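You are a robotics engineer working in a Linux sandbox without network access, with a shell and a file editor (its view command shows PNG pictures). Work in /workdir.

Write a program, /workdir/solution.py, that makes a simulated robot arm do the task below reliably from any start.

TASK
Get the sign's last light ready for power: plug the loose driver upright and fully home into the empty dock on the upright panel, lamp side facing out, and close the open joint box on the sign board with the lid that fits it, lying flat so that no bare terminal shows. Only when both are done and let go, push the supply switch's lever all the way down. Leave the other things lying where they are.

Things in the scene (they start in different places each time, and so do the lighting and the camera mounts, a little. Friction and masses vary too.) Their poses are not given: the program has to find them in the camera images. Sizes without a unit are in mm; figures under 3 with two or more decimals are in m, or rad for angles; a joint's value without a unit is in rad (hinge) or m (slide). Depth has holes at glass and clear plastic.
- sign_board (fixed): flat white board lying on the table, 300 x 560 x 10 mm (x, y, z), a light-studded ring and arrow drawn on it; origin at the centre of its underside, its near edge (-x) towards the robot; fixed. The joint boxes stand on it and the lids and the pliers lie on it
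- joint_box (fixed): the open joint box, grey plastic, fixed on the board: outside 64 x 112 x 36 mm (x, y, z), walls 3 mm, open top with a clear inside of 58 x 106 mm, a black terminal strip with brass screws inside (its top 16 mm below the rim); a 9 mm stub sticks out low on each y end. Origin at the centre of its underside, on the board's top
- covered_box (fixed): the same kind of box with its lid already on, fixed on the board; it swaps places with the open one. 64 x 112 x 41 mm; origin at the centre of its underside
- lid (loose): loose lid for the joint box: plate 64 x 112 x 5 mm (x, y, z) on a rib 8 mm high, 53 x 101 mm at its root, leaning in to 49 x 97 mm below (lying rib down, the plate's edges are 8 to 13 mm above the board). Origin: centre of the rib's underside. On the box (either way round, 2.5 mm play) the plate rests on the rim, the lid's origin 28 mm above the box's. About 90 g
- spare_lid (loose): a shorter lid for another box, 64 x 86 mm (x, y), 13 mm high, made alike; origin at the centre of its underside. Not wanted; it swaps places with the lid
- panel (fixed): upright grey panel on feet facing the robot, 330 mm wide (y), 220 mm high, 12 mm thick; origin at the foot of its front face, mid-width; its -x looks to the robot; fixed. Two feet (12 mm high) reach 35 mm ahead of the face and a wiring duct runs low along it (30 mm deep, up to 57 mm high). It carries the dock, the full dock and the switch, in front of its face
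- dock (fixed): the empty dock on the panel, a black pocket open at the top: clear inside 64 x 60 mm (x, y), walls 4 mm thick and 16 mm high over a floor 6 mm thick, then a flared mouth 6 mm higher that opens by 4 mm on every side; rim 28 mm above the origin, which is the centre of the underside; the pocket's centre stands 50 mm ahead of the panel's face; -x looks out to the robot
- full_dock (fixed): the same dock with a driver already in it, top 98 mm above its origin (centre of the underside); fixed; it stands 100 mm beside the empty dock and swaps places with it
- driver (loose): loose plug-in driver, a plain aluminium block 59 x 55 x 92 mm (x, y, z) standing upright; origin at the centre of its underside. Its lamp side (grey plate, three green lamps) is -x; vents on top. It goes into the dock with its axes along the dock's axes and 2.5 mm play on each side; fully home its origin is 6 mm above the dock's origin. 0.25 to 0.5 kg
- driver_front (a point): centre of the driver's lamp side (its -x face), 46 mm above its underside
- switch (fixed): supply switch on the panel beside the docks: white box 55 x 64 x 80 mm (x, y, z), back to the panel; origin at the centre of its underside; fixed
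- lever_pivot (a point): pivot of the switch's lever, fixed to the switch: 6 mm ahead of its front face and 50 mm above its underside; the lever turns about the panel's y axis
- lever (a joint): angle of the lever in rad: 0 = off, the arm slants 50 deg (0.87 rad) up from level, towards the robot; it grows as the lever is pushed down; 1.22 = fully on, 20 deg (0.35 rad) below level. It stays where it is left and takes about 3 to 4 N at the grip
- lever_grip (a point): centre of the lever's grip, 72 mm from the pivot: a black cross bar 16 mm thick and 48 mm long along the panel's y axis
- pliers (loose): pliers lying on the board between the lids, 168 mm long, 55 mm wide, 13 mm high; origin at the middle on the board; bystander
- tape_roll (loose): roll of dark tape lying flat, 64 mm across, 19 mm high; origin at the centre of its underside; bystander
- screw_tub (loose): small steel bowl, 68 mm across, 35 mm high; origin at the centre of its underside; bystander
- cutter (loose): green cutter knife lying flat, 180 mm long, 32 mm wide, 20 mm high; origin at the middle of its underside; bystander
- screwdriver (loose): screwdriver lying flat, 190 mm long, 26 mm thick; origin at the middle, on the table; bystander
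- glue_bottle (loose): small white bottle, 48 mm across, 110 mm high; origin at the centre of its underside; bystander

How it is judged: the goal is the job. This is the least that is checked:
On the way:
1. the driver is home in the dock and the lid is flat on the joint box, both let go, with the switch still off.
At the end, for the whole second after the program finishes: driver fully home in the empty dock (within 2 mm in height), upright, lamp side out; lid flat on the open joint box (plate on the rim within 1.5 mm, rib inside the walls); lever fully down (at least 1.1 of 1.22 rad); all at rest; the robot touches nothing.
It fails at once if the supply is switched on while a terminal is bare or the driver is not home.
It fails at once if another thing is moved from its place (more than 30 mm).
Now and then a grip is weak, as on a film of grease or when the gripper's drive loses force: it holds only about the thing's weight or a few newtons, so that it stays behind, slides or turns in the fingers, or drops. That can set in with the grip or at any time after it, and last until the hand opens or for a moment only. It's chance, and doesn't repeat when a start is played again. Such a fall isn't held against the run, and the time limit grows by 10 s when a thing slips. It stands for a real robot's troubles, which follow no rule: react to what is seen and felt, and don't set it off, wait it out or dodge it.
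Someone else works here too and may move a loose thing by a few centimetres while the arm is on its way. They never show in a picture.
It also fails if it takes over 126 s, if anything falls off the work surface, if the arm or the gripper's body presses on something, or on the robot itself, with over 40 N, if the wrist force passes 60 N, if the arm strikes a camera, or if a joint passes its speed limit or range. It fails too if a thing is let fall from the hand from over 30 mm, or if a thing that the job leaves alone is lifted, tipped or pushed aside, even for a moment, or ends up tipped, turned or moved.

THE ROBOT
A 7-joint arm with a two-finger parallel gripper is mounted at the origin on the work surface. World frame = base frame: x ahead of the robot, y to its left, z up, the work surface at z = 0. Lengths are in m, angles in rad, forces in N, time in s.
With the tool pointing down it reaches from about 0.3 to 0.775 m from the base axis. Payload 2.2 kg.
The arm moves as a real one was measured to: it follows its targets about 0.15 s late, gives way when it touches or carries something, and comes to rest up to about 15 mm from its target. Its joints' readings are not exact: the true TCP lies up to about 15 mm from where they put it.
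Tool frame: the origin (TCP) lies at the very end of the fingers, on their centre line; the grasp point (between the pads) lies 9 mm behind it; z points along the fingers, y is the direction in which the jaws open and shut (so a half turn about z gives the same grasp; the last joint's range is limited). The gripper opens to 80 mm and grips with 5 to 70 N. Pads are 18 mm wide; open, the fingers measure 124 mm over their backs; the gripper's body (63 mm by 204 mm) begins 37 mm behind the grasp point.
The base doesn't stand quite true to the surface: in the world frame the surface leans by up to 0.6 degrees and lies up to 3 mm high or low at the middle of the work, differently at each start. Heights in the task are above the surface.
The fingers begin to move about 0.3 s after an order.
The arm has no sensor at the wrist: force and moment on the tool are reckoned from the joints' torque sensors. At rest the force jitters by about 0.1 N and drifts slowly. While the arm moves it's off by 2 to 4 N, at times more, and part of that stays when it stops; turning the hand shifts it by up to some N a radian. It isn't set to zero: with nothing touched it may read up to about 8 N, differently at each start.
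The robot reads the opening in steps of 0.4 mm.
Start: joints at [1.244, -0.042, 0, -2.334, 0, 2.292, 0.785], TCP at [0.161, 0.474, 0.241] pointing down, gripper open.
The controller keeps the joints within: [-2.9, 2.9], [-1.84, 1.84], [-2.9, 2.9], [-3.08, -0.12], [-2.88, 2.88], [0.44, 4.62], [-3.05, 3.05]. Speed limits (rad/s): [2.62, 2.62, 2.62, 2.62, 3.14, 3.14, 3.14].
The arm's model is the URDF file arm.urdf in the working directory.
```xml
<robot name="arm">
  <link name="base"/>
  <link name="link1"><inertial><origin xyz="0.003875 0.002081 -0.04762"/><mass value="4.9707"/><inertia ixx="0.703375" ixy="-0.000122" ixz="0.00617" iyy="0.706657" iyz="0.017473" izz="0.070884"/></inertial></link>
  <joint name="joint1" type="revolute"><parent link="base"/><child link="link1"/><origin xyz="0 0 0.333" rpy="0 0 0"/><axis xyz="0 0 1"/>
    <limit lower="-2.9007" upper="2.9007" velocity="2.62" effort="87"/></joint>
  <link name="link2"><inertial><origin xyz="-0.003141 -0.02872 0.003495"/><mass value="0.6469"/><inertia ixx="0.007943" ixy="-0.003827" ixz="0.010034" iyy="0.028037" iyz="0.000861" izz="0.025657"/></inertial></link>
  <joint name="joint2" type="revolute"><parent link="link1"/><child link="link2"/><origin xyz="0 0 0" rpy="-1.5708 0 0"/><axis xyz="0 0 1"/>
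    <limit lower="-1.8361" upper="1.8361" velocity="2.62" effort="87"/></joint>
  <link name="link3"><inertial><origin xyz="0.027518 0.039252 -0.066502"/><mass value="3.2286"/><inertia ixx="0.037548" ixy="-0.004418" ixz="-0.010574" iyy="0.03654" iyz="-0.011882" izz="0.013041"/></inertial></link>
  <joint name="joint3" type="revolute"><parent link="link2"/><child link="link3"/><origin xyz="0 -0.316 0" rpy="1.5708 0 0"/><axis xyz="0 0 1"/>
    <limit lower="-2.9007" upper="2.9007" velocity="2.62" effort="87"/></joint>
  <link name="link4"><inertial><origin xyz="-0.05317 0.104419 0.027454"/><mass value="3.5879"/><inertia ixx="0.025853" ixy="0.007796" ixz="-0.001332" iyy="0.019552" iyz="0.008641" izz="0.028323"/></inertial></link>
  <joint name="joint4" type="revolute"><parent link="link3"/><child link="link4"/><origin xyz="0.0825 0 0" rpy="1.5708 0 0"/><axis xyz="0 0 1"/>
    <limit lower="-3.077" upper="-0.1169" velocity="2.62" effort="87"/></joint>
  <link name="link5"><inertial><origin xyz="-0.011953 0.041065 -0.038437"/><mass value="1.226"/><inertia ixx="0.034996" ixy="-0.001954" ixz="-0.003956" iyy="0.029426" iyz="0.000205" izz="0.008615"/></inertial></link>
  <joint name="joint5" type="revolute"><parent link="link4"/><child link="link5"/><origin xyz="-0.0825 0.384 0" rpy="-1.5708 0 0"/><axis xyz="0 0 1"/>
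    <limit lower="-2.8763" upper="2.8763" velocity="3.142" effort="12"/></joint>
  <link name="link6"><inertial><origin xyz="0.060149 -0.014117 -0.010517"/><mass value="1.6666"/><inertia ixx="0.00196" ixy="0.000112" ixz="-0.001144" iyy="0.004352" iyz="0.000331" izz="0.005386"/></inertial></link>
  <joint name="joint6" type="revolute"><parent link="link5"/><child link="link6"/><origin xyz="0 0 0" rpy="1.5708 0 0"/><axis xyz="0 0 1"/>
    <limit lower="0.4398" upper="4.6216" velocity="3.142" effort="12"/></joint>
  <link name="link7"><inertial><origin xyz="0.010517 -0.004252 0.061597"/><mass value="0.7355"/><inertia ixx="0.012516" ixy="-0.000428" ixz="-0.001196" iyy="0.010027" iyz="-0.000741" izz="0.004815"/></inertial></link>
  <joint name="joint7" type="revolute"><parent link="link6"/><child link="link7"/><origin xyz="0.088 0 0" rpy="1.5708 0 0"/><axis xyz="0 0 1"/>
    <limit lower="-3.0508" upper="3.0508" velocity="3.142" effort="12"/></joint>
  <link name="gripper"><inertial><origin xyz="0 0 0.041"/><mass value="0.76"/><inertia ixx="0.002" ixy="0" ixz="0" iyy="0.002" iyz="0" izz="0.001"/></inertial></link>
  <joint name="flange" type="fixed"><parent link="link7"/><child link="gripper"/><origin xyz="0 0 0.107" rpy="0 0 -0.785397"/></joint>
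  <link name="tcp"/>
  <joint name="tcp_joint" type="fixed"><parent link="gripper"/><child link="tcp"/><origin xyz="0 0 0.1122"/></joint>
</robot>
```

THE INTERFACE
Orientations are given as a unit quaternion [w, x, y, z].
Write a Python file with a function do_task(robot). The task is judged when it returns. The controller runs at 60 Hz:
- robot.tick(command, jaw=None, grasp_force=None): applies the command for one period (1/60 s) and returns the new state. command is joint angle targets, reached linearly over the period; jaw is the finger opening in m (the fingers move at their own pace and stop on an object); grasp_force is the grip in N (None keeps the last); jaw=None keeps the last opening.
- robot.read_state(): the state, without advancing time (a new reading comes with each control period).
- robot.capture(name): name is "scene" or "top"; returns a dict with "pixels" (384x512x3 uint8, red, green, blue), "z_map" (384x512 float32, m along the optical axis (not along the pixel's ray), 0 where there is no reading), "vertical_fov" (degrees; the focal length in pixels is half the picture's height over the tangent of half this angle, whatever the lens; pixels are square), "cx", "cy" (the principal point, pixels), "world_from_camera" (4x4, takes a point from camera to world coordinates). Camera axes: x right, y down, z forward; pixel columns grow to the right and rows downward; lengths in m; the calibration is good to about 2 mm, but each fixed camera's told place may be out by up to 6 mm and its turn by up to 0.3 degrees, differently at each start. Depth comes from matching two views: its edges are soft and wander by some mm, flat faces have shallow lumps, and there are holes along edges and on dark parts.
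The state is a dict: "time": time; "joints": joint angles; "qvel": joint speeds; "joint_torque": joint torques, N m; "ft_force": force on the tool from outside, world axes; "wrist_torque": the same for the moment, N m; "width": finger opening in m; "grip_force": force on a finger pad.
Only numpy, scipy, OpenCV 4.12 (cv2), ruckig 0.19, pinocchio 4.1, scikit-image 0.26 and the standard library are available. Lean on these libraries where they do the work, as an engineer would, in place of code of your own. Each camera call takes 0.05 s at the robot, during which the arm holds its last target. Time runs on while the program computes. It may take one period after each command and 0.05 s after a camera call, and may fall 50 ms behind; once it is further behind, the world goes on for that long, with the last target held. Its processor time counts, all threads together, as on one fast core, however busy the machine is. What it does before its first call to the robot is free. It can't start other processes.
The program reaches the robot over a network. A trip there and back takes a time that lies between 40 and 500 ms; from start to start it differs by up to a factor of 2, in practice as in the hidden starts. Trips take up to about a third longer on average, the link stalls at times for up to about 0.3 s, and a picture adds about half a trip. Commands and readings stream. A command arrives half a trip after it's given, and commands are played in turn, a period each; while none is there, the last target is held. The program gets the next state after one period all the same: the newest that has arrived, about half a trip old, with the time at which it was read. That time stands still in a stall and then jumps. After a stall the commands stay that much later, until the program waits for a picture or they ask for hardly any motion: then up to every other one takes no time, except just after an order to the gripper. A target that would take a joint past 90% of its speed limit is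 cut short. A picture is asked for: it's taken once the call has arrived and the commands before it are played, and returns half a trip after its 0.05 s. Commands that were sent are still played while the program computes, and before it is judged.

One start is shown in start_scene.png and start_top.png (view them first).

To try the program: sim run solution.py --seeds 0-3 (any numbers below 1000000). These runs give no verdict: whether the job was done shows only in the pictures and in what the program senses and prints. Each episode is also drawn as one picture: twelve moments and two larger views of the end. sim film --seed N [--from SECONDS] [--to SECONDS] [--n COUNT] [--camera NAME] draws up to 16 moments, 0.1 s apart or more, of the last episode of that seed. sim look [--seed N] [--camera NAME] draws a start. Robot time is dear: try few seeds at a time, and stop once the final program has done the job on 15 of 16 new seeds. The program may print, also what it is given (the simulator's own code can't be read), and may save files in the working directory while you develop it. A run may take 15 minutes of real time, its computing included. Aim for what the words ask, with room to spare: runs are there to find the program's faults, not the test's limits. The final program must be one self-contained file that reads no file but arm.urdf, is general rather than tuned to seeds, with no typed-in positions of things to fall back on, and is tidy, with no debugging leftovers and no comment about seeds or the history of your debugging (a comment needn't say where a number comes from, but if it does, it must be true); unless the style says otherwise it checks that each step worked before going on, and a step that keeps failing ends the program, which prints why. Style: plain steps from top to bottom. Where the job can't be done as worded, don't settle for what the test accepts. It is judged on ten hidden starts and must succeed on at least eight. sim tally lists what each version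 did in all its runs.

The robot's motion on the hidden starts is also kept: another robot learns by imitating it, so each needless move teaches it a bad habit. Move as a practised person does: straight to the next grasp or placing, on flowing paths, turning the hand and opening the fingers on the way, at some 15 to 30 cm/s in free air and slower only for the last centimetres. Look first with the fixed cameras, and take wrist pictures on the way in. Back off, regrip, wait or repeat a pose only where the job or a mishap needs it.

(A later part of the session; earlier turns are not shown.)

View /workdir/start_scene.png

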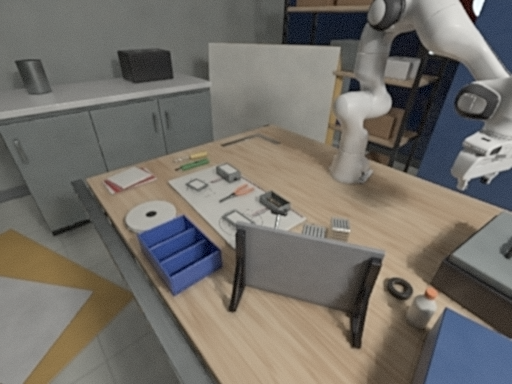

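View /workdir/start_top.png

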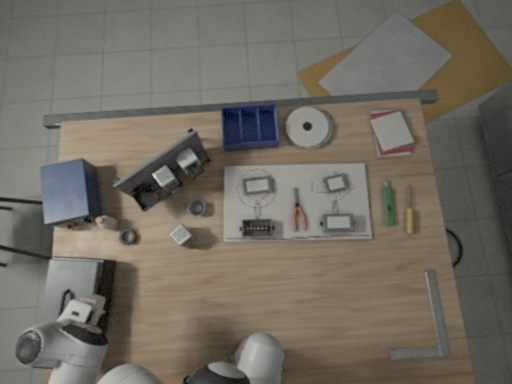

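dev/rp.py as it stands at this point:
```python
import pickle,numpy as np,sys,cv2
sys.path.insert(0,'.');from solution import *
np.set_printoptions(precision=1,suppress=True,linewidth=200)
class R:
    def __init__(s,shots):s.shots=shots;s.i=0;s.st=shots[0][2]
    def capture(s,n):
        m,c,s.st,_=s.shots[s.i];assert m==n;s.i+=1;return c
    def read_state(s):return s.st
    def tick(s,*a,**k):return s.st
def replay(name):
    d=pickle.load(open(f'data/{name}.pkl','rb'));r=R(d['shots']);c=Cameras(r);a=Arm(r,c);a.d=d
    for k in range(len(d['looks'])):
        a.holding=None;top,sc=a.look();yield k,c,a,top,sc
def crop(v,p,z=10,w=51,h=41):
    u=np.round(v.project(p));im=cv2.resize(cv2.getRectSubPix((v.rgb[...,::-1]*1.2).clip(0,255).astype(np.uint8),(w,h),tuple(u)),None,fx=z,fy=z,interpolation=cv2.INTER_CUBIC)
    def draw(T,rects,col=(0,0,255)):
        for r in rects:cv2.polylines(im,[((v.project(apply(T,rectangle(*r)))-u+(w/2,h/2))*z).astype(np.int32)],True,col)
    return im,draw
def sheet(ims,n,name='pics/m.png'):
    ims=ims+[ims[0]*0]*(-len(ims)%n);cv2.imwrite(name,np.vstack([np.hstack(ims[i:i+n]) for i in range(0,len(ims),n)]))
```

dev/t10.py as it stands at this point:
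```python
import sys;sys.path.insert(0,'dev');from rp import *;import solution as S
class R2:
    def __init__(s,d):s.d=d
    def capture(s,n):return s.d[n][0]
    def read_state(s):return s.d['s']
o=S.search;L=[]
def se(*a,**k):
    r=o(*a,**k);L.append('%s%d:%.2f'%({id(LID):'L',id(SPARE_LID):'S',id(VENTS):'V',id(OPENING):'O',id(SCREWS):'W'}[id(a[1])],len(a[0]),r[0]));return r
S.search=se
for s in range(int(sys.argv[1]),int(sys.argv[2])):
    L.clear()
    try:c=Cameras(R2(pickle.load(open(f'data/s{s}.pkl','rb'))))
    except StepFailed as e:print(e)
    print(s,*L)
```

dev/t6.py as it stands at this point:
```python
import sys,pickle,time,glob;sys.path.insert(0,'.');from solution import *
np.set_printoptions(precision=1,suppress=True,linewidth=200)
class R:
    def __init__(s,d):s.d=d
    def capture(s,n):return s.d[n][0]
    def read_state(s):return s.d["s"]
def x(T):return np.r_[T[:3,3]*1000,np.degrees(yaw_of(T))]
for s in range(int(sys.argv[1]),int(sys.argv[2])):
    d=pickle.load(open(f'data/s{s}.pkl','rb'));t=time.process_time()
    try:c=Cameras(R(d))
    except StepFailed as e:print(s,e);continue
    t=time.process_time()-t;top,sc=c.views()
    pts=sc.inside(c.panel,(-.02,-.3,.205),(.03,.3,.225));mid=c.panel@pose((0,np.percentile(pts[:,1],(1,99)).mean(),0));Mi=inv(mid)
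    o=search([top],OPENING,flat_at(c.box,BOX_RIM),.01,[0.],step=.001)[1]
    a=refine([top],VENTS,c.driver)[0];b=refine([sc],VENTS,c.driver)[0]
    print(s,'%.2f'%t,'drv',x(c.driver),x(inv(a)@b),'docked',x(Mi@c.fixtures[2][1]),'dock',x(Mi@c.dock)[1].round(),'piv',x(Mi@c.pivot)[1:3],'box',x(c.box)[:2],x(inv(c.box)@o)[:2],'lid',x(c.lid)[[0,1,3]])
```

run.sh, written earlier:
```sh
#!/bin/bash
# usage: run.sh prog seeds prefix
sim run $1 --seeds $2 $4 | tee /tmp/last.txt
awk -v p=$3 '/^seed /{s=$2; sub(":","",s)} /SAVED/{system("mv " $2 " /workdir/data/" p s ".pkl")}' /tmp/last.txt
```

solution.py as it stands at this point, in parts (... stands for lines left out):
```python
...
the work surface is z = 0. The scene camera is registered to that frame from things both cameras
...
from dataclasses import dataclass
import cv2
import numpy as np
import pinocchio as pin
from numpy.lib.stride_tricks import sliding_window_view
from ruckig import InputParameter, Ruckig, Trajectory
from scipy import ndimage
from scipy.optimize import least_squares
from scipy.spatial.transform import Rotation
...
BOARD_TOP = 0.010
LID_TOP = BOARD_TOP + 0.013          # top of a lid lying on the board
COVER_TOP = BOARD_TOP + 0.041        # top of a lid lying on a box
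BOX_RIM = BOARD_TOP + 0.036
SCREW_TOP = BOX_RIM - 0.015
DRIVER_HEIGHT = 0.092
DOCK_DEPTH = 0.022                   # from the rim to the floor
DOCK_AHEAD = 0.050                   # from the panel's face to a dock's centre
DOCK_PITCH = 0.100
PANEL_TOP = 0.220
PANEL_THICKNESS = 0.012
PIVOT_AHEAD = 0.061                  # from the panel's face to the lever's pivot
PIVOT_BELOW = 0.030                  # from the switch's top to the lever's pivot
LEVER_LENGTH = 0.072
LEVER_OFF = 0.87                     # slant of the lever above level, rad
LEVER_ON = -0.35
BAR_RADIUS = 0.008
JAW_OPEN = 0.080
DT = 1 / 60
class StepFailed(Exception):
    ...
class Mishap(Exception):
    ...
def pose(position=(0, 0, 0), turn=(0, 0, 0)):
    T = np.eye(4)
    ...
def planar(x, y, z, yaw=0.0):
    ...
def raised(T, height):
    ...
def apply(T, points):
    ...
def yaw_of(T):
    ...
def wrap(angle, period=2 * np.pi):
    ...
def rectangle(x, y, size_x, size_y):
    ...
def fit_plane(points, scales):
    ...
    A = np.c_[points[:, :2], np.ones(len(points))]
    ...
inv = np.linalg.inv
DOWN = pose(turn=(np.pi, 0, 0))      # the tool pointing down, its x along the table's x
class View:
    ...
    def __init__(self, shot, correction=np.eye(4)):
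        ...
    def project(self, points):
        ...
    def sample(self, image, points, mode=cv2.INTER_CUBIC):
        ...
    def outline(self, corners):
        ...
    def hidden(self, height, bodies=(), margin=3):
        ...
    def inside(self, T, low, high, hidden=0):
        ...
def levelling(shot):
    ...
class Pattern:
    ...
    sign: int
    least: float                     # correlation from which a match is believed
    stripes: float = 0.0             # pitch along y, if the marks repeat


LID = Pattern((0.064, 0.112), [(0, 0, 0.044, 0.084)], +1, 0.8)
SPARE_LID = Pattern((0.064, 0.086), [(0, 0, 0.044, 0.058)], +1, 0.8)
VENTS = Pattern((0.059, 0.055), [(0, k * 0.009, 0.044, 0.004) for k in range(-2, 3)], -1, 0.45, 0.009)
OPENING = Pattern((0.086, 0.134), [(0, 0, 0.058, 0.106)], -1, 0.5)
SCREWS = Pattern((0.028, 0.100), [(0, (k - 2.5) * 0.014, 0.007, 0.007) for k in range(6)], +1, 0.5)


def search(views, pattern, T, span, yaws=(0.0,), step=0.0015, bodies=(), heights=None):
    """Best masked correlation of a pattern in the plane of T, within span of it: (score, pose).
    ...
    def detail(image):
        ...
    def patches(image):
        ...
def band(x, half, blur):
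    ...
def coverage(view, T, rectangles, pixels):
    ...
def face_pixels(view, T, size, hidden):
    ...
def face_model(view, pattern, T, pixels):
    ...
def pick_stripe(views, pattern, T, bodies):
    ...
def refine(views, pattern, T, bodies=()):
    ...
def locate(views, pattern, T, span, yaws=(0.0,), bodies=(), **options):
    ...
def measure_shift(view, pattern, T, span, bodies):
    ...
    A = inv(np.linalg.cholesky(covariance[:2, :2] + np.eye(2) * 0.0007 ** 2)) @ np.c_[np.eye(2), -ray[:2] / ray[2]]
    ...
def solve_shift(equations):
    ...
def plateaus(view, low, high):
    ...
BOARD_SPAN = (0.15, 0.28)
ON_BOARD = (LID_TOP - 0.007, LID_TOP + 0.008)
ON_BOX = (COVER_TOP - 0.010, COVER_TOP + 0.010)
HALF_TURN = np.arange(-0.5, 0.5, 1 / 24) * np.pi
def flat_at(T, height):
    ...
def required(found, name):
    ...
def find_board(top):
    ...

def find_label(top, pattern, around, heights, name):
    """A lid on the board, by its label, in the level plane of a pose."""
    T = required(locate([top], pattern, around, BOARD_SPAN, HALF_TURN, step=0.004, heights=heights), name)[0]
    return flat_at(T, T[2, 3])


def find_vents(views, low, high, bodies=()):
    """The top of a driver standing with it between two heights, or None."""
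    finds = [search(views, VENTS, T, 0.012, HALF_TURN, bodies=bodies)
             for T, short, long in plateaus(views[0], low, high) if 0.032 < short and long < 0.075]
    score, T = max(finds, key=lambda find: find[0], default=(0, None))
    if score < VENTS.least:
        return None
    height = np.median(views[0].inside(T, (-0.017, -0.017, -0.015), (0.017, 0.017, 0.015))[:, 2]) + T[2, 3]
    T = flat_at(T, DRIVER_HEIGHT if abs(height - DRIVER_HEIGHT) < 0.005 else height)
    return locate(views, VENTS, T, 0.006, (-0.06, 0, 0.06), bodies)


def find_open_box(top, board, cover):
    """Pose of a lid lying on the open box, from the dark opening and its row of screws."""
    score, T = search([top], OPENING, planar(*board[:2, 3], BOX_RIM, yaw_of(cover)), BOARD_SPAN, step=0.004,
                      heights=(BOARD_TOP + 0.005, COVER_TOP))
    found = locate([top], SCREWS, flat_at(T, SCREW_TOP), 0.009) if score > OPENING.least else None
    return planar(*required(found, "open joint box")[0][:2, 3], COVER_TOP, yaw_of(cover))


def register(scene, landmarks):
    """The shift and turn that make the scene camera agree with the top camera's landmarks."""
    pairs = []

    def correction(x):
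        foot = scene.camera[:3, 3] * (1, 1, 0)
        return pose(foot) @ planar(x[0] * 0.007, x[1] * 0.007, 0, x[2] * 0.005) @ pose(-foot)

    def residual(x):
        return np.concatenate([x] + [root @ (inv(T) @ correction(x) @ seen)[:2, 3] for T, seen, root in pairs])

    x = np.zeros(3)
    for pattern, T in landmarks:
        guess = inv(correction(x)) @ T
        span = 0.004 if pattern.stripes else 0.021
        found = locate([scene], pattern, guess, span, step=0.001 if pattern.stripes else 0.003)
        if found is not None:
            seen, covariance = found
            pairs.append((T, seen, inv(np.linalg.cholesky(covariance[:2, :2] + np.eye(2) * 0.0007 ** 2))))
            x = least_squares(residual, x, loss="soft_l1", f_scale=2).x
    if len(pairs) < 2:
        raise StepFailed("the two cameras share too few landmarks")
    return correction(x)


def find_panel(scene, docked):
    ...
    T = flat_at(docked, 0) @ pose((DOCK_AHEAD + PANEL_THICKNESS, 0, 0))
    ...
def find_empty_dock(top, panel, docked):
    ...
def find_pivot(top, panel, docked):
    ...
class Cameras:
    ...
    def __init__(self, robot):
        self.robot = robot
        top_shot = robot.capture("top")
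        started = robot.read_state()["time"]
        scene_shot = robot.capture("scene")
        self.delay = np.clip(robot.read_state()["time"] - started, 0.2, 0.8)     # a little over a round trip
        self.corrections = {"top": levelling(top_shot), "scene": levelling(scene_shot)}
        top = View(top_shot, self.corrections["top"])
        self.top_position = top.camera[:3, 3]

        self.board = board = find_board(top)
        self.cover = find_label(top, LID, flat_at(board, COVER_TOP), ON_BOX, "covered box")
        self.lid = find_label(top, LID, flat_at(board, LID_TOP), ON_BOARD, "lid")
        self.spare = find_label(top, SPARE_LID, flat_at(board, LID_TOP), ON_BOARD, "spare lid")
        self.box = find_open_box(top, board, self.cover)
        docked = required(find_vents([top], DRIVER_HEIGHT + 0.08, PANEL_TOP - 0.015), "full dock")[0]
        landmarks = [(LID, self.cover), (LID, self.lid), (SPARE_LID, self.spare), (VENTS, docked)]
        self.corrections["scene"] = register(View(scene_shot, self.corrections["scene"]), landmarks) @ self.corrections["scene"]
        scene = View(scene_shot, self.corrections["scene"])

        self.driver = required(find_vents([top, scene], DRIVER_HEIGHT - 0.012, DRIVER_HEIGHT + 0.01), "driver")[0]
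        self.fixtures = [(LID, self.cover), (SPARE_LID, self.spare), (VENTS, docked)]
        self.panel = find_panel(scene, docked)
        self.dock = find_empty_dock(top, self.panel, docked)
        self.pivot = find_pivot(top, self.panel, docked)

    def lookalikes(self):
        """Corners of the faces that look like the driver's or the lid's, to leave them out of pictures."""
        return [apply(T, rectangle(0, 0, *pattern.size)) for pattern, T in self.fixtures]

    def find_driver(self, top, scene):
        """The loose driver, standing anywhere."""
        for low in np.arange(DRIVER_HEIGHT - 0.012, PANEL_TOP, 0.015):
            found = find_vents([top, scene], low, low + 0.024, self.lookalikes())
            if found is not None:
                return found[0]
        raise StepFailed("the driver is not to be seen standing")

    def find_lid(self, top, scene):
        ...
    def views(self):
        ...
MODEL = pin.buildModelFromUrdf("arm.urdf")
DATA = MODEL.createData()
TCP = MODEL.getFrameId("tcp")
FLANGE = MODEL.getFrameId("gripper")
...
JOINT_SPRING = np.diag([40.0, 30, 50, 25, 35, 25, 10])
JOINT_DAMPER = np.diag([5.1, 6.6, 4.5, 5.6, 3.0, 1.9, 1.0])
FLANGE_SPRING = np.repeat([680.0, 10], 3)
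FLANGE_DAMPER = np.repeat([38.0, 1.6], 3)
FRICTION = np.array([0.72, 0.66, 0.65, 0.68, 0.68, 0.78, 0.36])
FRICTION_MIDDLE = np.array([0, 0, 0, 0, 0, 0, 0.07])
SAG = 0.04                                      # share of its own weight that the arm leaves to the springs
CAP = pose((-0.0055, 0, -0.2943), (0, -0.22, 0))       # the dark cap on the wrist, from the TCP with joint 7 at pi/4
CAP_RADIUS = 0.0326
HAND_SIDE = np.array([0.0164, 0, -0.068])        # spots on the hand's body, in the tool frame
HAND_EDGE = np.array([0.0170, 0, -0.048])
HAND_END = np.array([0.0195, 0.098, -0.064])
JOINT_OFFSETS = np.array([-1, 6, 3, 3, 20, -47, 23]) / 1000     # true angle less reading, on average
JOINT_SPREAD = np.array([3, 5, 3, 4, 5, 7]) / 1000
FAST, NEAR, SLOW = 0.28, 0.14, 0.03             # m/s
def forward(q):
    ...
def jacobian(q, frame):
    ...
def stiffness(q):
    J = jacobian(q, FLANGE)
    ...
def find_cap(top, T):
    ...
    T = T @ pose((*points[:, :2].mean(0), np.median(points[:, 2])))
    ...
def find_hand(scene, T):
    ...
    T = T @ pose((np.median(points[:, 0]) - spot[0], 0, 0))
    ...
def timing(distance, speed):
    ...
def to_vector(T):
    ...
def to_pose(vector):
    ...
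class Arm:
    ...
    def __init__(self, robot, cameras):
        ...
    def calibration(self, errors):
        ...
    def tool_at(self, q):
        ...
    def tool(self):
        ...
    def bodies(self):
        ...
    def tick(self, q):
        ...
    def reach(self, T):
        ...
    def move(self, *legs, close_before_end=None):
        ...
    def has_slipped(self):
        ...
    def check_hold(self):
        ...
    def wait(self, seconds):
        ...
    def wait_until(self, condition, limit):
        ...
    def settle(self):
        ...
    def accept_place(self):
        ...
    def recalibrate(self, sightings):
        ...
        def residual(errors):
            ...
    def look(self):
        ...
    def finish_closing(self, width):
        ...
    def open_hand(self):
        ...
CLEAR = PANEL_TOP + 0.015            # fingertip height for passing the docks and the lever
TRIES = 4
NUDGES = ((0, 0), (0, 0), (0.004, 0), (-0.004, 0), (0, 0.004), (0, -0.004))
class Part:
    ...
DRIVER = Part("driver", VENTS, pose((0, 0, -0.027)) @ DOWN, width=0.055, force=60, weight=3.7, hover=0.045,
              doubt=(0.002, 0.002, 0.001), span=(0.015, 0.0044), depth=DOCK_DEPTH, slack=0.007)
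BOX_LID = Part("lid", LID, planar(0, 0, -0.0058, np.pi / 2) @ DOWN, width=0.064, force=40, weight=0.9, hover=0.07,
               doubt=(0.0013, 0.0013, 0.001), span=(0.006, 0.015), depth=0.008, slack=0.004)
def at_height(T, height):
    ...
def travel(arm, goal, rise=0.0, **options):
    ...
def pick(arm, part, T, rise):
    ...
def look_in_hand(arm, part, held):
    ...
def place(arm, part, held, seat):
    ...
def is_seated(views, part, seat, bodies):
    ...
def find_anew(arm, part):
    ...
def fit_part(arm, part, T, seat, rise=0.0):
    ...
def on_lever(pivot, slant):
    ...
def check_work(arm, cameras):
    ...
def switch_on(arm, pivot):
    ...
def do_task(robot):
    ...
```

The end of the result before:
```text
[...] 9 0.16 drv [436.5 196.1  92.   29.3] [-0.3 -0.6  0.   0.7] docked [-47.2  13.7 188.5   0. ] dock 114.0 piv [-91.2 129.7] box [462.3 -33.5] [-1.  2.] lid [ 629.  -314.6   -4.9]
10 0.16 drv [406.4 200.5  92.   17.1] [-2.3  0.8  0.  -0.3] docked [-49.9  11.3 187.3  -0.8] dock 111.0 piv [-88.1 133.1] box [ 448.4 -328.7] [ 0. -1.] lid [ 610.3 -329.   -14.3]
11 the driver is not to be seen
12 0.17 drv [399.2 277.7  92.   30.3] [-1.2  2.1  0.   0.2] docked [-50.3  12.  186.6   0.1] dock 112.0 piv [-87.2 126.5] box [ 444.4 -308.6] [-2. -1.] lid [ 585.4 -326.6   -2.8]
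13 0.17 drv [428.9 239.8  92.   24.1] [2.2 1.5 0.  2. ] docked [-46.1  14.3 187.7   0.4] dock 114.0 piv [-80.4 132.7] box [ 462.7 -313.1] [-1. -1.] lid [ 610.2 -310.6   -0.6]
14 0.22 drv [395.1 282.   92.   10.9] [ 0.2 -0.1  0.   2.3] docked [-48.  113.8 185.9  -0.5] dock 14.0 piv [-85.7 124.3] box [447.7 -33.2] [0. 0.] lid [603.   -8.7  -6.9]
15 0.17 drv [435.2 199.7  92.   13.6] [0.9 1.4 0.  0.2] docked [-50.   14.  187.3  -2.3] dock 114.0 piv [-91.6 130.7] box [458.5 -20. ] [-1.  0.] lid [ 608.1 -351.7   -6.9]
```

```bash
cd /workdir; cat > dev/t11.py <<'E'
import sys;sys.path.insert(0,'dev');from rp import *;import solution as S
ims=[]
for s in range(int(sys.argv[1]),int(sys.argv[2])):
    d=pickle.load(open(f'data/s{s}.pkl','rb'));ts,ss=d['top'][0],d['scene'][0];top=View(ts,levelling(ts));lv=levelling(ss);board=find_board(top)
    lm=[(LID,find_label(top,LID,flat_at(board,COVER_TOP),ON_BOX,'')),(LID,find_label(top,LID,flat_at(board,LID_TOP),ON_BOARD,'')),(SPARE_LID,find_label(top,SPARE_LID,flat_at(board,LID_TOP),ON_BOARD,''))]
    sc=View(ss,register(View(ss,lv),lm)@lv);o=[]
    for p,T in lm:
        f=locate([sc],p,T,.006);o.append((inv(T)@f[0])[:2,3]*1000 if f else None)
    for lo,hi in((.172,.205),(.08,.102)):
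        T=find_vents([top],lo,hi)[0];T2=locate([sc],VENTS,T,.012)[0];o.append((inv(T)@T2)[:2,3]*1000)
        for v,G in((top,T),(sc,T2)):im,dr=crop(v,G[:3,3],7,35,29);dr(G,VENTS.marks[::4]+[(0,0,*VENTS.size)]);ims.append(im)
    print(s,*o)
sheet(ims,8)
E
python dev/t11.py 0 16
```

View /workdir/pics/m.png

```text
0 [-0.4  0.1] [0.4 0.1] [ 0.1 -0.3] [-1.3  0.7] [-1.6  1.7]
1 [-0.4  0.7] [ 0.4 -0.2] [ 0.1 -0.8] [-3.7  2. ] [-0.8  2.4]
2 [-0.6  0.4] [ 0.4 -0.3] [ 0.1 -0.2] [-0.2  1.3] [-2.3  1.7]
3 [-0.2 -0.6] [ 0.5 -0. ] [-0.2  1.1] [3.7 0.2] [-2.7 -0.1]
4 [-0.7 -0.6] [0.2 0.2] [0.5 0.3] [1.6 2.7] [-2.   1.4]
5 [0.4 0.7] [-0.7 -0.9] [0.3 0.6] [-5.6  0. ] [-2.3 -0.7]
6 [-0.  -0.1] [0.  0.2] None [-4.2 -4.9] [-2.5 -3.7]
7 [0.1 0. ] [-0.1  0. ] [0.8 0.2] [0.2 0.1] [-0.4  0.9]
8 [-0.5 -0.5] [0.3 0.5] None [0.8 0.7] [3.1 1.5]
9 [0.4 0.5] [0.3 0.1] [-0.7 -0.6] [-2.2  0.4] [-1.7 -0.5]
10 [-0.3  0. ] [0.3 0. ] [-0.   0.2] [4.1 1.2] [-1.7  1.4]
11 [-1.3 -1.3] [ 0.3 -0.4] [1.5 1. ] [-1.2  5.1] [-4.3  4.9]
12 [-0.9  0.6] [ 0.5 -0.8] [ 0.4 -0.2] [-2.8  2. ] [-2.2  2.8]
13 [ 0.4 -1.1] [-0.5  1.6] None [-1.5 -1.9] [-2.8 -2.8]
14 [-0.3  0.5] [ 0.4 -1. ] [0.1 0.7] [-1.4 -0.8] [-0.2 -0.7]
15 [-0.7 -0.3] [0.6 0.1] None [ 0.2 10. ] [1.3 2.4]
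```

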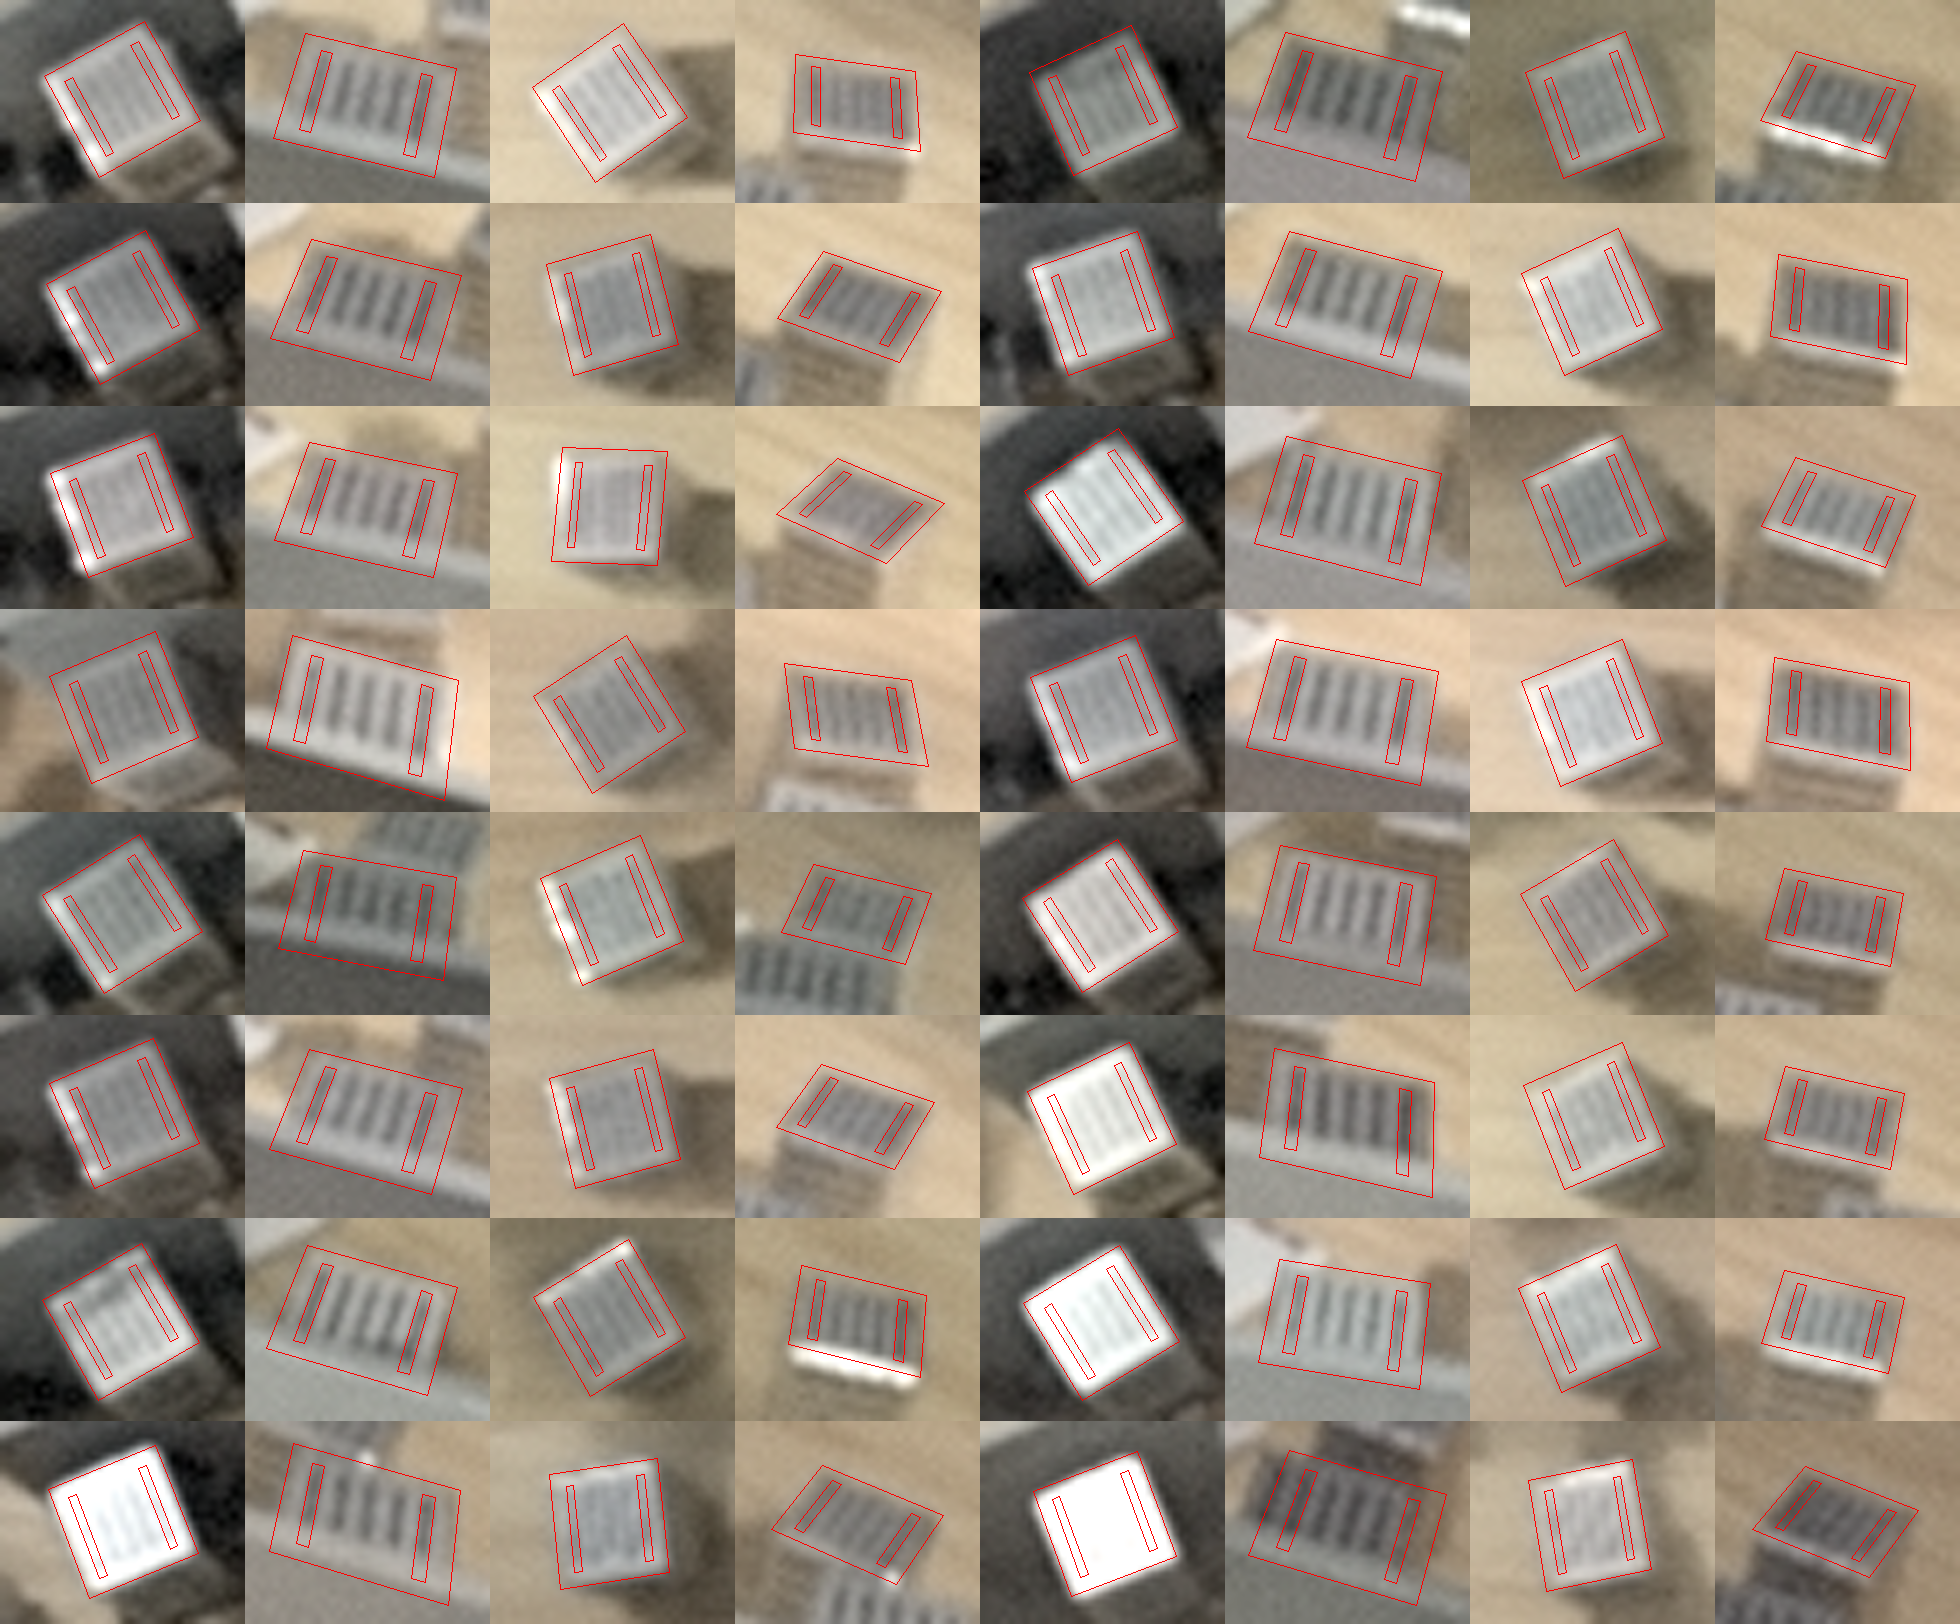

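```bash
cd /workdir; cat > dev/edl.py <<'E'
s=open('solution.py').read()
def rep(a,b):
    global s
    assert s.count(a)==1,(s.count(a),a)
    s=s.replace(a,b)
def between(a,b,new):
    global s
    i=s.index(a);j=s.index(b,i) if b else len(s);s=s[:i]+new+s[j:]
def save():open('solution.py','w').write(s)
E
cat > dev/ed5.py <<'E'
exec(open('dev/edl.py').read())
between("def find_vents(","def find_open_box",'''def find_vents(top, views, low, high, bodies=()):
    """The top of a driver standing with it between two heights, or None."""
    finds = []
    for T, short, long in plateaus(top, low, high):
        if 0.032 < short and long < 0.075:
            faces = [view.inside(T, (-0.015, -0.015, -0.012), (0.015, 0.015, 0.012))[:, 2] for view in {top, *views}]
            height = T[2, 3] + np.mean([np.median(face) for face in faces if len(face) > 10] or 0)
            T = flat_at(T, DRIVER_HEIGHT if abs(height - DRIVER_HEIGHT) < 0.005 else height)
            finds.append(search(views, VENTS, T, 0.012, HALF_TURN, bodies=bodies))
    score, T = max(finds, key=lambda find: find[0], default=(0, None))
    if score < VENTS.least:
        return None
    return refine(views, VENTS, pick_stripe(views, VENTS, flat_at(T, T[2, 3]), bodies), bodies)[0]


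''')
between("        span = 0.004 if","        if found is not None","        found = locate([scene], pattern, guess, 0.018, step=0.0015 if pattern.stripes else 0.003) if T is not None else None\n")
rep("        guess = inv(correction(x)) @ T\n","")
rep("        found = locate([scene], pattern, guess, 0.018, step=0.0015 if pattern.stripes else 0.003) if T is not None else None\n","        span, step = (0.012, 0.0015) if pattern.stripes else (0.024, 0.003)\n        found = locate([scene], pattern, inv(correction(x)) @ T, span, step=step)\n")
between("        docked = required(","        self.fixtures","""        standing = (DRIVER_HEIGHT - 0.012, DRIVER_HEIGHT + 0.010)
        landmarks = [(LID, self.cover), (LID, self.lid), (SPARE_LID, self.spare), (VENTS, find_vents(top, [top], *standing))]
        landmarks = [(pattern, T) for pattern, T in landmarks if T is not None]
        self.corrections["scene"] = register(View(scene_shot, self.corrections["scene"]), landmarks) @ self.corrections["scene"]
        scene = View(scene_shot, self.corrections["scene"])

        self.driver = find_vents(top, [top, scene], *standing)
        if self.driver is None:                      # glare can wash out the vents in the top camera
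            self.driver = required(find_vents(top, [scene], *standing), "driver")
        docked = required(find_vents(top, [top, scene], DRIVER_HEIGHT + 0.08, PANEL_TOP - 0.015), "full dock")
""")
rep("""            found = find_vents([top, scene], low, low + 0.024, self.lookalikes())
            if found is not None:
                return found[0]""","""            T = find_vents(top, [top, scene], low, low + 0.024, self.lookalikes())
            if T is not None:
                return T""")
rep("-1, 0.45, 0.009","-1, 0.42, 0.009")
save()
E
python dev/ed5.py; export OMP_NUM_THREADS=1 OPENBLAS_NUM_THREADS=1; python dev/t10.py 0 16; python dev/t6.py 0 16; dev/run.sh dev/rec.py 5-12 r | grep -v "look t\|SAVED\|drawn"
```

```text
0 L1:0.96 L1:0.97 S1:0.97 O1:0.79 W1:0.82 V1:0.21 V1:0.74 L1:0.97 L1:0.96 S1:0.99 V1:0.79 V2:0.21 V2:0.72 V2:0.76
1 L1:0.96 L1:0.97 S1:0.95 O1:0.82 W1:0.91 V1:0.26 V1:0.56 L1:0.97 L1:0.97 S1:0.94 V1:0.69 V2:0.26 V2:0.53 V2:0.66
2 L1:0.97 L1:0.97 S1:0.96 O1:0.77 W1:0.77 V1:0.26 V1:0.51 L1:0.97 L1:0.95 S1:0.96 V1:0.72 V2:0.26 V2:0.63 V2:0.72
3 L1:0.96 L1:0.95 S1:0.97 O1:0.80 W1:0.77 V1:0.23 V1:0.58 L1:0.97 L1:0.88 S1:0.96 V1:0.68 V2:0.23 V2:0.63 V2:0.64
4 L1:0.97 L1:0.98 S1:0.95 O1:0.85 W1:0.85 V1:0.21 V1:0.46 L1:0.97 L1:0.95 S1:0.98 V1:0.46 V2:0.21 V2:0.48 V2:0.60
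5 L1:0.97 L1:0.96 S1:0.98 O1:0.74 W1:0.87 V1:0.22 V1:0.67 L1:0.95 L1:0.97 S1:0.95 V1:0.76 V2:0.22 V2:0.77 V2:0.76
6 L1:0.97 L1:0.98 S1:0.98 O1:0.85 W1:0.84 V1:0.27 V1:0.66 L1:0.95 L1:0.97 S1:0.27 V1:0.78 V2:0.27 V2:0.47 V2:0.46
7 L1:0.99 L1:0.97 S1:0.97 O1:0.82 W1:0.78 V1:0.26 V1:0.64 L1:0.97 L1:0.95 S1:0.77 V1:0.77 V2:0.26 V2:0.73 V2:0.67
8 L1:0.97 L1:0.96 S1:0.94 O1:0.84 W1:0.81 V1:0.24 V1:0.59 L1:0.95 L1:0.94 S1:0.46 V1:0.72 V2:0.24 V2:0.62 V2:0.76
9 L1:0.98 L1:0.97 S1:0.97 O1:0.74 W1:0.84 V1:0.27 V1:0.71 L1:0.93 L1:0.96 S1:0.96 V1:0.75 V2:0.27 V2:0.72 V2:0.73
10 L1:0.95 L1:0.96 S1:0.95 O1:0.82 W1:0.88 V1:0.21 V1:0.50 L1:0.98 L1:0.94 S1:0.95 V1:0.74 V2:0.21 V2:0.59 V2:0.67
11 L1:0.94 L1:0.97 S1:0.94 O1:0.76 W1:0.81 V1:0.26 V1:0.65 L1:0.93 L1:0.94 S1:0.88 V1:0.80 V2:0.26 V2:0.44 V2:0.59
12 L1:0.96 L1:0.96 S1:0.96 O1:0.81 W1:0.88 V1:0.24 V1:0.64 L1:0.98 L1:0.94 S1:0.97 V1:0.84 V2:0.24 V2:0.58 V2:0.68
13 L1:0.98 L1:0.97 S1:0.96 O1:0.67 W1:0.81 V1:0.27 V1:0.58 L1:0.97 L1:0.95 S1:0.24 V1:0.82 V2:0.27 V2:0.61 V2:0.71
14 L1:0.97 L1:0.97 S1:0.99 O1:0.78 W1:0.90 V1:0.27 V1:0.53 L1:0.95 L1:0.95 S1:0.95 V1:0.68 V2:0.27 V2:0.65 V2:0.75
15 L1:0.95 L1:0.96 S1:0.96 O1:0.76 W1:0.90 V1:0.28 V1:0.50 L1:0.95 L1:0.94 S1:0.64 V1:0.69 V2:0.28 V2:0.56 V2:0.66
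0 0.23 drv [425.  225.   92.   35.9] [-0.3  1.2  0.   1.7] docked [-50.2  12.9 186.7  -0.1] dock 113.0 piv [-86.6 132.1] box [ 447.3 -325.6] [ 0. -1.] lid [ 589.8 -331.7    9.4]
1 0.22 drv [414.6 224.3  92.   19. ] [-0.4  1.6  0.   0. ] docked [-50.   13.3 187.5   0.4] dock 113.0 piv [-94.2 132.3] box [ 451.5 -318.2] [-1. -1.] lid [589.6 -20.4 -10. ]
2 0.21 drv [439.5 243.3  92.   14.3] [-2.5  1.3  0.   1.9] docked [-50.7  13.  186.3   0.3] dock 113.0 piv [-86.3 138.4] box [ 439.9 -328.3] [-0. -1.] lid [ 601.3 -346.    13.5]
3 0.22 drv [425.1 274.6  92.   30.4] [-1.7 -0.   0.  -0.7] docked [-48.6  11.9 189.    0.1] dock 112.0 piv [-92.2 134.7] box [ 444.7 -346.5] [0. 1.] lid [597.8 -33.8  -6.9]
4 0.20 drv [395.4 236.9  92.    5.9] [1.8 0.6 0.  1.8] docked [-48.4  15.2 188.2   0.2] dock 115.0 piv [-89.6 132.5] box [ 449.7 -326.3] [0. 0.] lid [ 606.9 -315.    13.3]
5 0.20 drv [401.1 221.1  92.   20.4] [-1.3 -0.5  0.   2.7] docked [-48.6  14.8 186.6  -0.4] dock 115.0 piv [-83.4 131.6] box [449.8 -22.5] [1. 1.] lid [611.2 -18.4  -4.2]
6 0.20 drv [391.  279.3  92.   36.5] [-2.1 -2.5  0.   1.6] docked [-44.6 115.7 187.4   0.6] dock 16.0 piv [-88.9 129.4] box [455.8 -35.6] [-1.  0.] lid [ 612.5 -327.3  -16.3]
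7 0.20 drv [413.6 279.7  92.   28.9] [0.3 0.5 0.  1. ] docked [-49.7  12.8 188.2  -0.2] dock 113.0 piv [-89.3 127.5] box [ 449.7 -320.2] [ 0. -1.] lid [ 598.8 -329.    15.5]
8 0.21 drv [441.1 195.   92.   21.4] [1.7 0.9 0.  2.1] docked [-48.9  13.2 187.3  -0.6] dock 113.0 piv [-94.2 138.6] box [444.8 -25.5] [0. 1.] lid [ 593.8 -309.4   -7.2]
9 0.21 drv [436.2 196.   92.   29.4] [-0.7 -0.4  0.   0.7] docked [-47.3  13.5 189.4  -0.3] dock 114.0 piv [-91.4 129.9] box [462.3 -33.5] [-1.  2.] lid [ 629.  -314.6   -4.9]
10 0.19 drv [407.4 201.1  92.   17.7] [-1.4  1.   0.  -0.9] docked [-47.2  12.4 188.5   0.2] dock 112.0 piv [-87.5 133.2] box [ 448.4 -328.7] [ 0. -1.] lid [ 610.3 -329.   -14.3]
11 0.20 drv [400.4 239.9  92.   28.1] [-2.2  3.2  0.   0.3] docked [-50.5 115.  187.6  -1.5] dock 15.0 piv [-90.  125.4] box [434.3 -23.4] [1. 0.] lid [ 573.3 -355.5    3.2]
12 0.21 drv [398.6 277.6  92.   30.6] [-1.7  1.9  0.   0.4] docked [-52.6  12.8 188.    0.2] dock 113.0 piv [-87.4 126.4] box [ 444.4 -308.6] [-2. -1.] lid [ 585.4 -326.6   -2.8]
13 0.19 drv [429.8 240.5  92.   23.5] [ 4.2 -1.9  0.   1.6] docked [-47.2  13.8 187.4   0.1] dock 114.0 piv [-80.2 132.8] box [ 462.7 -313.1] [-1. -1.] lid [ 610.2 -310.6   -0.6]
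14 0.21 drv [395.  281.8  92.   10.9] [-0.2 -0.4  0.   2.3] docked [-48.1 113.3 186.3  -0. ] dock 13.0 piv [-85.4 124.3] box [447.7 -33.2] [0. 0.] lid [603.   -8.7  -6.9]
15 0.20 drv [435.1 199.4  92.   14.2] [ 0.6  1.2  0.  -0.4] docked [-50.   14.5 188.1   0.3] dock 114.0 piv [-91.3 130.7] box [458.5 -20. ] [-1.  0.] lid [ 608.1 -351.7   -6.9]
seed 5: ran (32.84 s, 1.27 s of it while the program computed)
  peaks (forces smoothed over 0.04 s; joint_speed as a share of its limit): {'wrist_N': 18.4, 'joint_speed': 0.43}
  printed:
    driver moved [-1.7 -0.3  0. ] 1.0
    held [ -0.   -0.  -26.8] 59.9412077665329
    in hand [ 0.  -0.1 -0.5] 1.3 [-2.6  0.3 -2.6]
    placed [-1.1 -0.1  1.2]
    lid moved [-0.5 -0.7  0. ] -1.3
    held [ 0.5  0.4 -5.8] 39.96501493267715
    in hand [ 1.  -0.3 -0.4] 1.2 [ 1.8 -0.1 -0.1]
    placed [ 0.3 -0.4  0.8]
    driver seated 2 [0.9 0.1 1.6]
    lid seated 2 [ 0.1 -0.4 -0.6]
    lever [-4.6  0.1  0.4] 12.91401062385881
    Done: driver home, lid on, supply switched on.
seed 6: ran (35.18 s, 0.92 s of it while the program computed)
  peaks (forces smoothed over 0.04 s; joint_speed as a share of its limit): {'wrist_N': 19.57, 'joint_speed': 0.43}
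  printed:
    driver moved [ 0.  -0.4  0. ] -0.1
    held [ -0.1   0.  -26.6] 59.9646520614624
    in hand [-0.8 -0.7  0. ] 0.5 [-2.2 -0.9 -0.9]
    placed [-0.9 -0.7  0.8]
    lid moved [-0.3  1.3  0. ] -0.6
    held [-0.   0.9 -5.2] 39.99854259949643
    in hand [ 1.  -0.4 -0.4] 1.3 [ 1.1 -0.9 -0.8]
    placed [-0.2  0.6  0.9]
    driver seated 1 [-0.2 -0.9 -0.8]
    lid seated 2 [ 0.4  1.1 -0.2]
    lever [-4.9 -0.1 -1. ] 13.799500173477098
    Done: driver home, lid on, supply switched on.
seed 7: ran (47.9 s, 1.07 s of it while the program computed)
  peaks (forces smoothed over 0.04 s; joint_speed as a share of its limit): {'wrist_N': 19.61, 'joint_speed': 0.44}
  printed:
    driver moved [0.  0.2 0. ] 0.6
    held [ -0.1   0.2 -26.4] 59.99450504779816
    in hand [ 0.7 -0.1 -0.1] 0.3 [ 1.8 -0.2  0.4]
    placed [-0.9 -0.3  0.3]
    lid moved [-0.4 -0.3  0. ] -0.4
    held [-0.4  0.9 -5. ] 39.99947726726532
    Lost the lid: it slipped out of the hand.
    lid moved [-0.6  0.3  0. ] -0.2
    held [-0.5  1.2 -5.1] 40.00055730342865
    in hand [-0.9  0.5 -0.3] 1.9 [-3.4 -1.7 -1.8]
    placed [ 0.   0.1 -0.6]
    driver seated 2 [-1.9 -0.8 -1.8]
    lid seated 2 [ 0.3 -0.3  0.1]
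    lever [-3.9 -0.1 -1.1] 12.5836469721979
    Done: driver home, lid on, supply switched on.
seed 8: ran (31.31 s, 1.14 s of it while the program computed)
  peaks (forces smoothed over 0.04 s; joint_speed as a share of its limit): {'wrist_N': 18.78, 'joint_speed': 0.43}; upsets: ['driver was moved 16 mm at 2.8 s']
  printed:
    driver moved [14.7  9.2  0. ] -0.1
    held [  0.5   0.  -25.8] 59.7446483373642
    in hand [-3.4  0.5  0.5] 7.7 [-10.6   1.3  -2.6]
    placed [-0.5  0.1  2.9]
    lid moved [0.4 0.1 0. ] -0.0
    held [-0.2  0.7 -4.9] 39.999309157719836
    in hand [ 0.1 -0.8  0.4] 0.8 [ 0.1 -1.4  0.3]
    placed [-0.3  0.2 -0.1]
    driver seated 2 [ 1.6 -0.4 -0.5]
    lid seated 2 [1.4 1.3 0.8]
    lever [-4.5  0.5 -0.2] 13.010022018970204
    Done: driver home, lid on, supply switched on.
seed 9: ran (31.49 s, 0.48 s of it while the program computed)
  peaks (forces smoothed over 0.04 s; joint_speed as a share of its limit): {'wrist_N': 19.73, 'joint_speed': 0.42}; upsets: ['driver was moved 22 mm at 2.4 s']
  printed:
    driver moved [-23.9   0.4   0. ] -1.5
    held [  0.   -0.2 -26.7] 59.52917522401549
    in hand [ 1.1  0.1 -0.2] 0.7 [ 2.9 -0.1  0.4]
    placed [-1.2 -0.1 -1.6]
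    lid moved [0.1 0.1 0. ] -0.3
    held [-0.3  0.9 -4.9] 40.00133292120154
    in hand [ 0.5  0.7 -1.1] 2.0 [-0.5 -0.3 -2.2]
    placed [-0.3  0.1  1. ]
    driver seated 2 [ 1.8 -0.4 -0.7]
    lid seated 2 [0.2 1.1 0.3]
    lever [-4.9 -0.3 -1.8] 14.842849270824491
    Done: driver home, lid on, supply switched on.
seed 10: ran (31.47 s, 0.55 s of it while the program computed)
  peaks (forces smoothed over 0.04 s; joint_speed as a share of its limit): {'wrist_N': 21.04, 'joint_speed': 0.42}
  printed:
    driver moved [0.1 0.4 0. ] 0.8
    held [ -0.6   0.1 -26.2] 59.99120235443115
    in hand [ 0.6  0.1 -0.4] 0.5 [-0.2  0.2 -1.2]
    placed [-0.6 -0.3 -0.1]
    lid moved [ 0.4 -0.1  0. ] -1.0
    held [-0.2  0.7 -4.8] 39.99956066021696
    in hand [-0.5 -0.6  0.1] 2.9 [-4.1 -6.2 -2.9]
    placed [-0.1 -0.3 -0.2]
    driver seated 2 [ 0.1 -0.4 -2.6]
    lid seated 2 [ 0.2 -0.8 -0.3]
    lever [-4.4  0.3 -3.1] 14.781385612547762
    Done: driver home, lid on, supply switched on.
seed 11: ran (33.17 s, 0.72 s of it while the program computed)
  peaks (forces smoothed over 0.04 s; joint_speed as a share of its limit): {'wrist_N': 18.92, 'joint_speed': 0.42}
  printed:
    driver moved [-0.5  0.6  0. ] -0.6
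    held [ -0.1   0.2 -26.5] 59.98821973800659
    in hand [ 0.1  0.3 -0. ] 0.0 [0.4 0.3 0.2]
    placed [-0.9 -0.   0.9]
    lid moved [ 0.5 -1.2  0. ] -0.4
    held [-0.3  0.6 -4.9] 40.00012847052858
    in hand [-0.9 -0.1  0.3] 1.2 [-2.8 -1.7 -1.1]
    placed [-0.  -0.2  0.5]
    driver seated 1 [ 0.4 -0.5  0.7]
    lid seated 2 [-1.1 -1.8 -0.7]
    lever [-4.7  0.4 -0.4] 13.10946696678813
    Done: driver home, lid on, supply switched on.
seed 12: ran (30.46 s, 0.65 s of it while the program computed)
  peaks (forces smoothed over 0.04 s; joint_speed as a share of its limit): {'wrist_N': 21.43, 'joint_speed': 0.45}
  printed:
    driver moved [-0.4  0.5  0. ] -1.3
    held [ -0.   -0.  -26.6] 59.71485078334808
    in hand [ 0.9  0.3 -0.2] 0.3 [1.5 0.3 0.1]
    placed [-1.1  0.1  0.5]
    lid moved [ 0.3 -1.5  0. ] -0.8
    held [-0.2  0.8 -4.9] 39.99840259552002
    in hand [-0.7 -0.9  0.6] 3.8 [-4.3 -6.3 -2.2]
    placed [-0.2 -0.2  0.8]
    driver seated 2 [-3.4 -0.  -1.6]
    lid seated 2 [0.3 0.7 1. ]
    lever [-4.6 -0.1 -4. ] 18.37332478417372
    Done: driver home, lid on, supply switched on.
8 run
```

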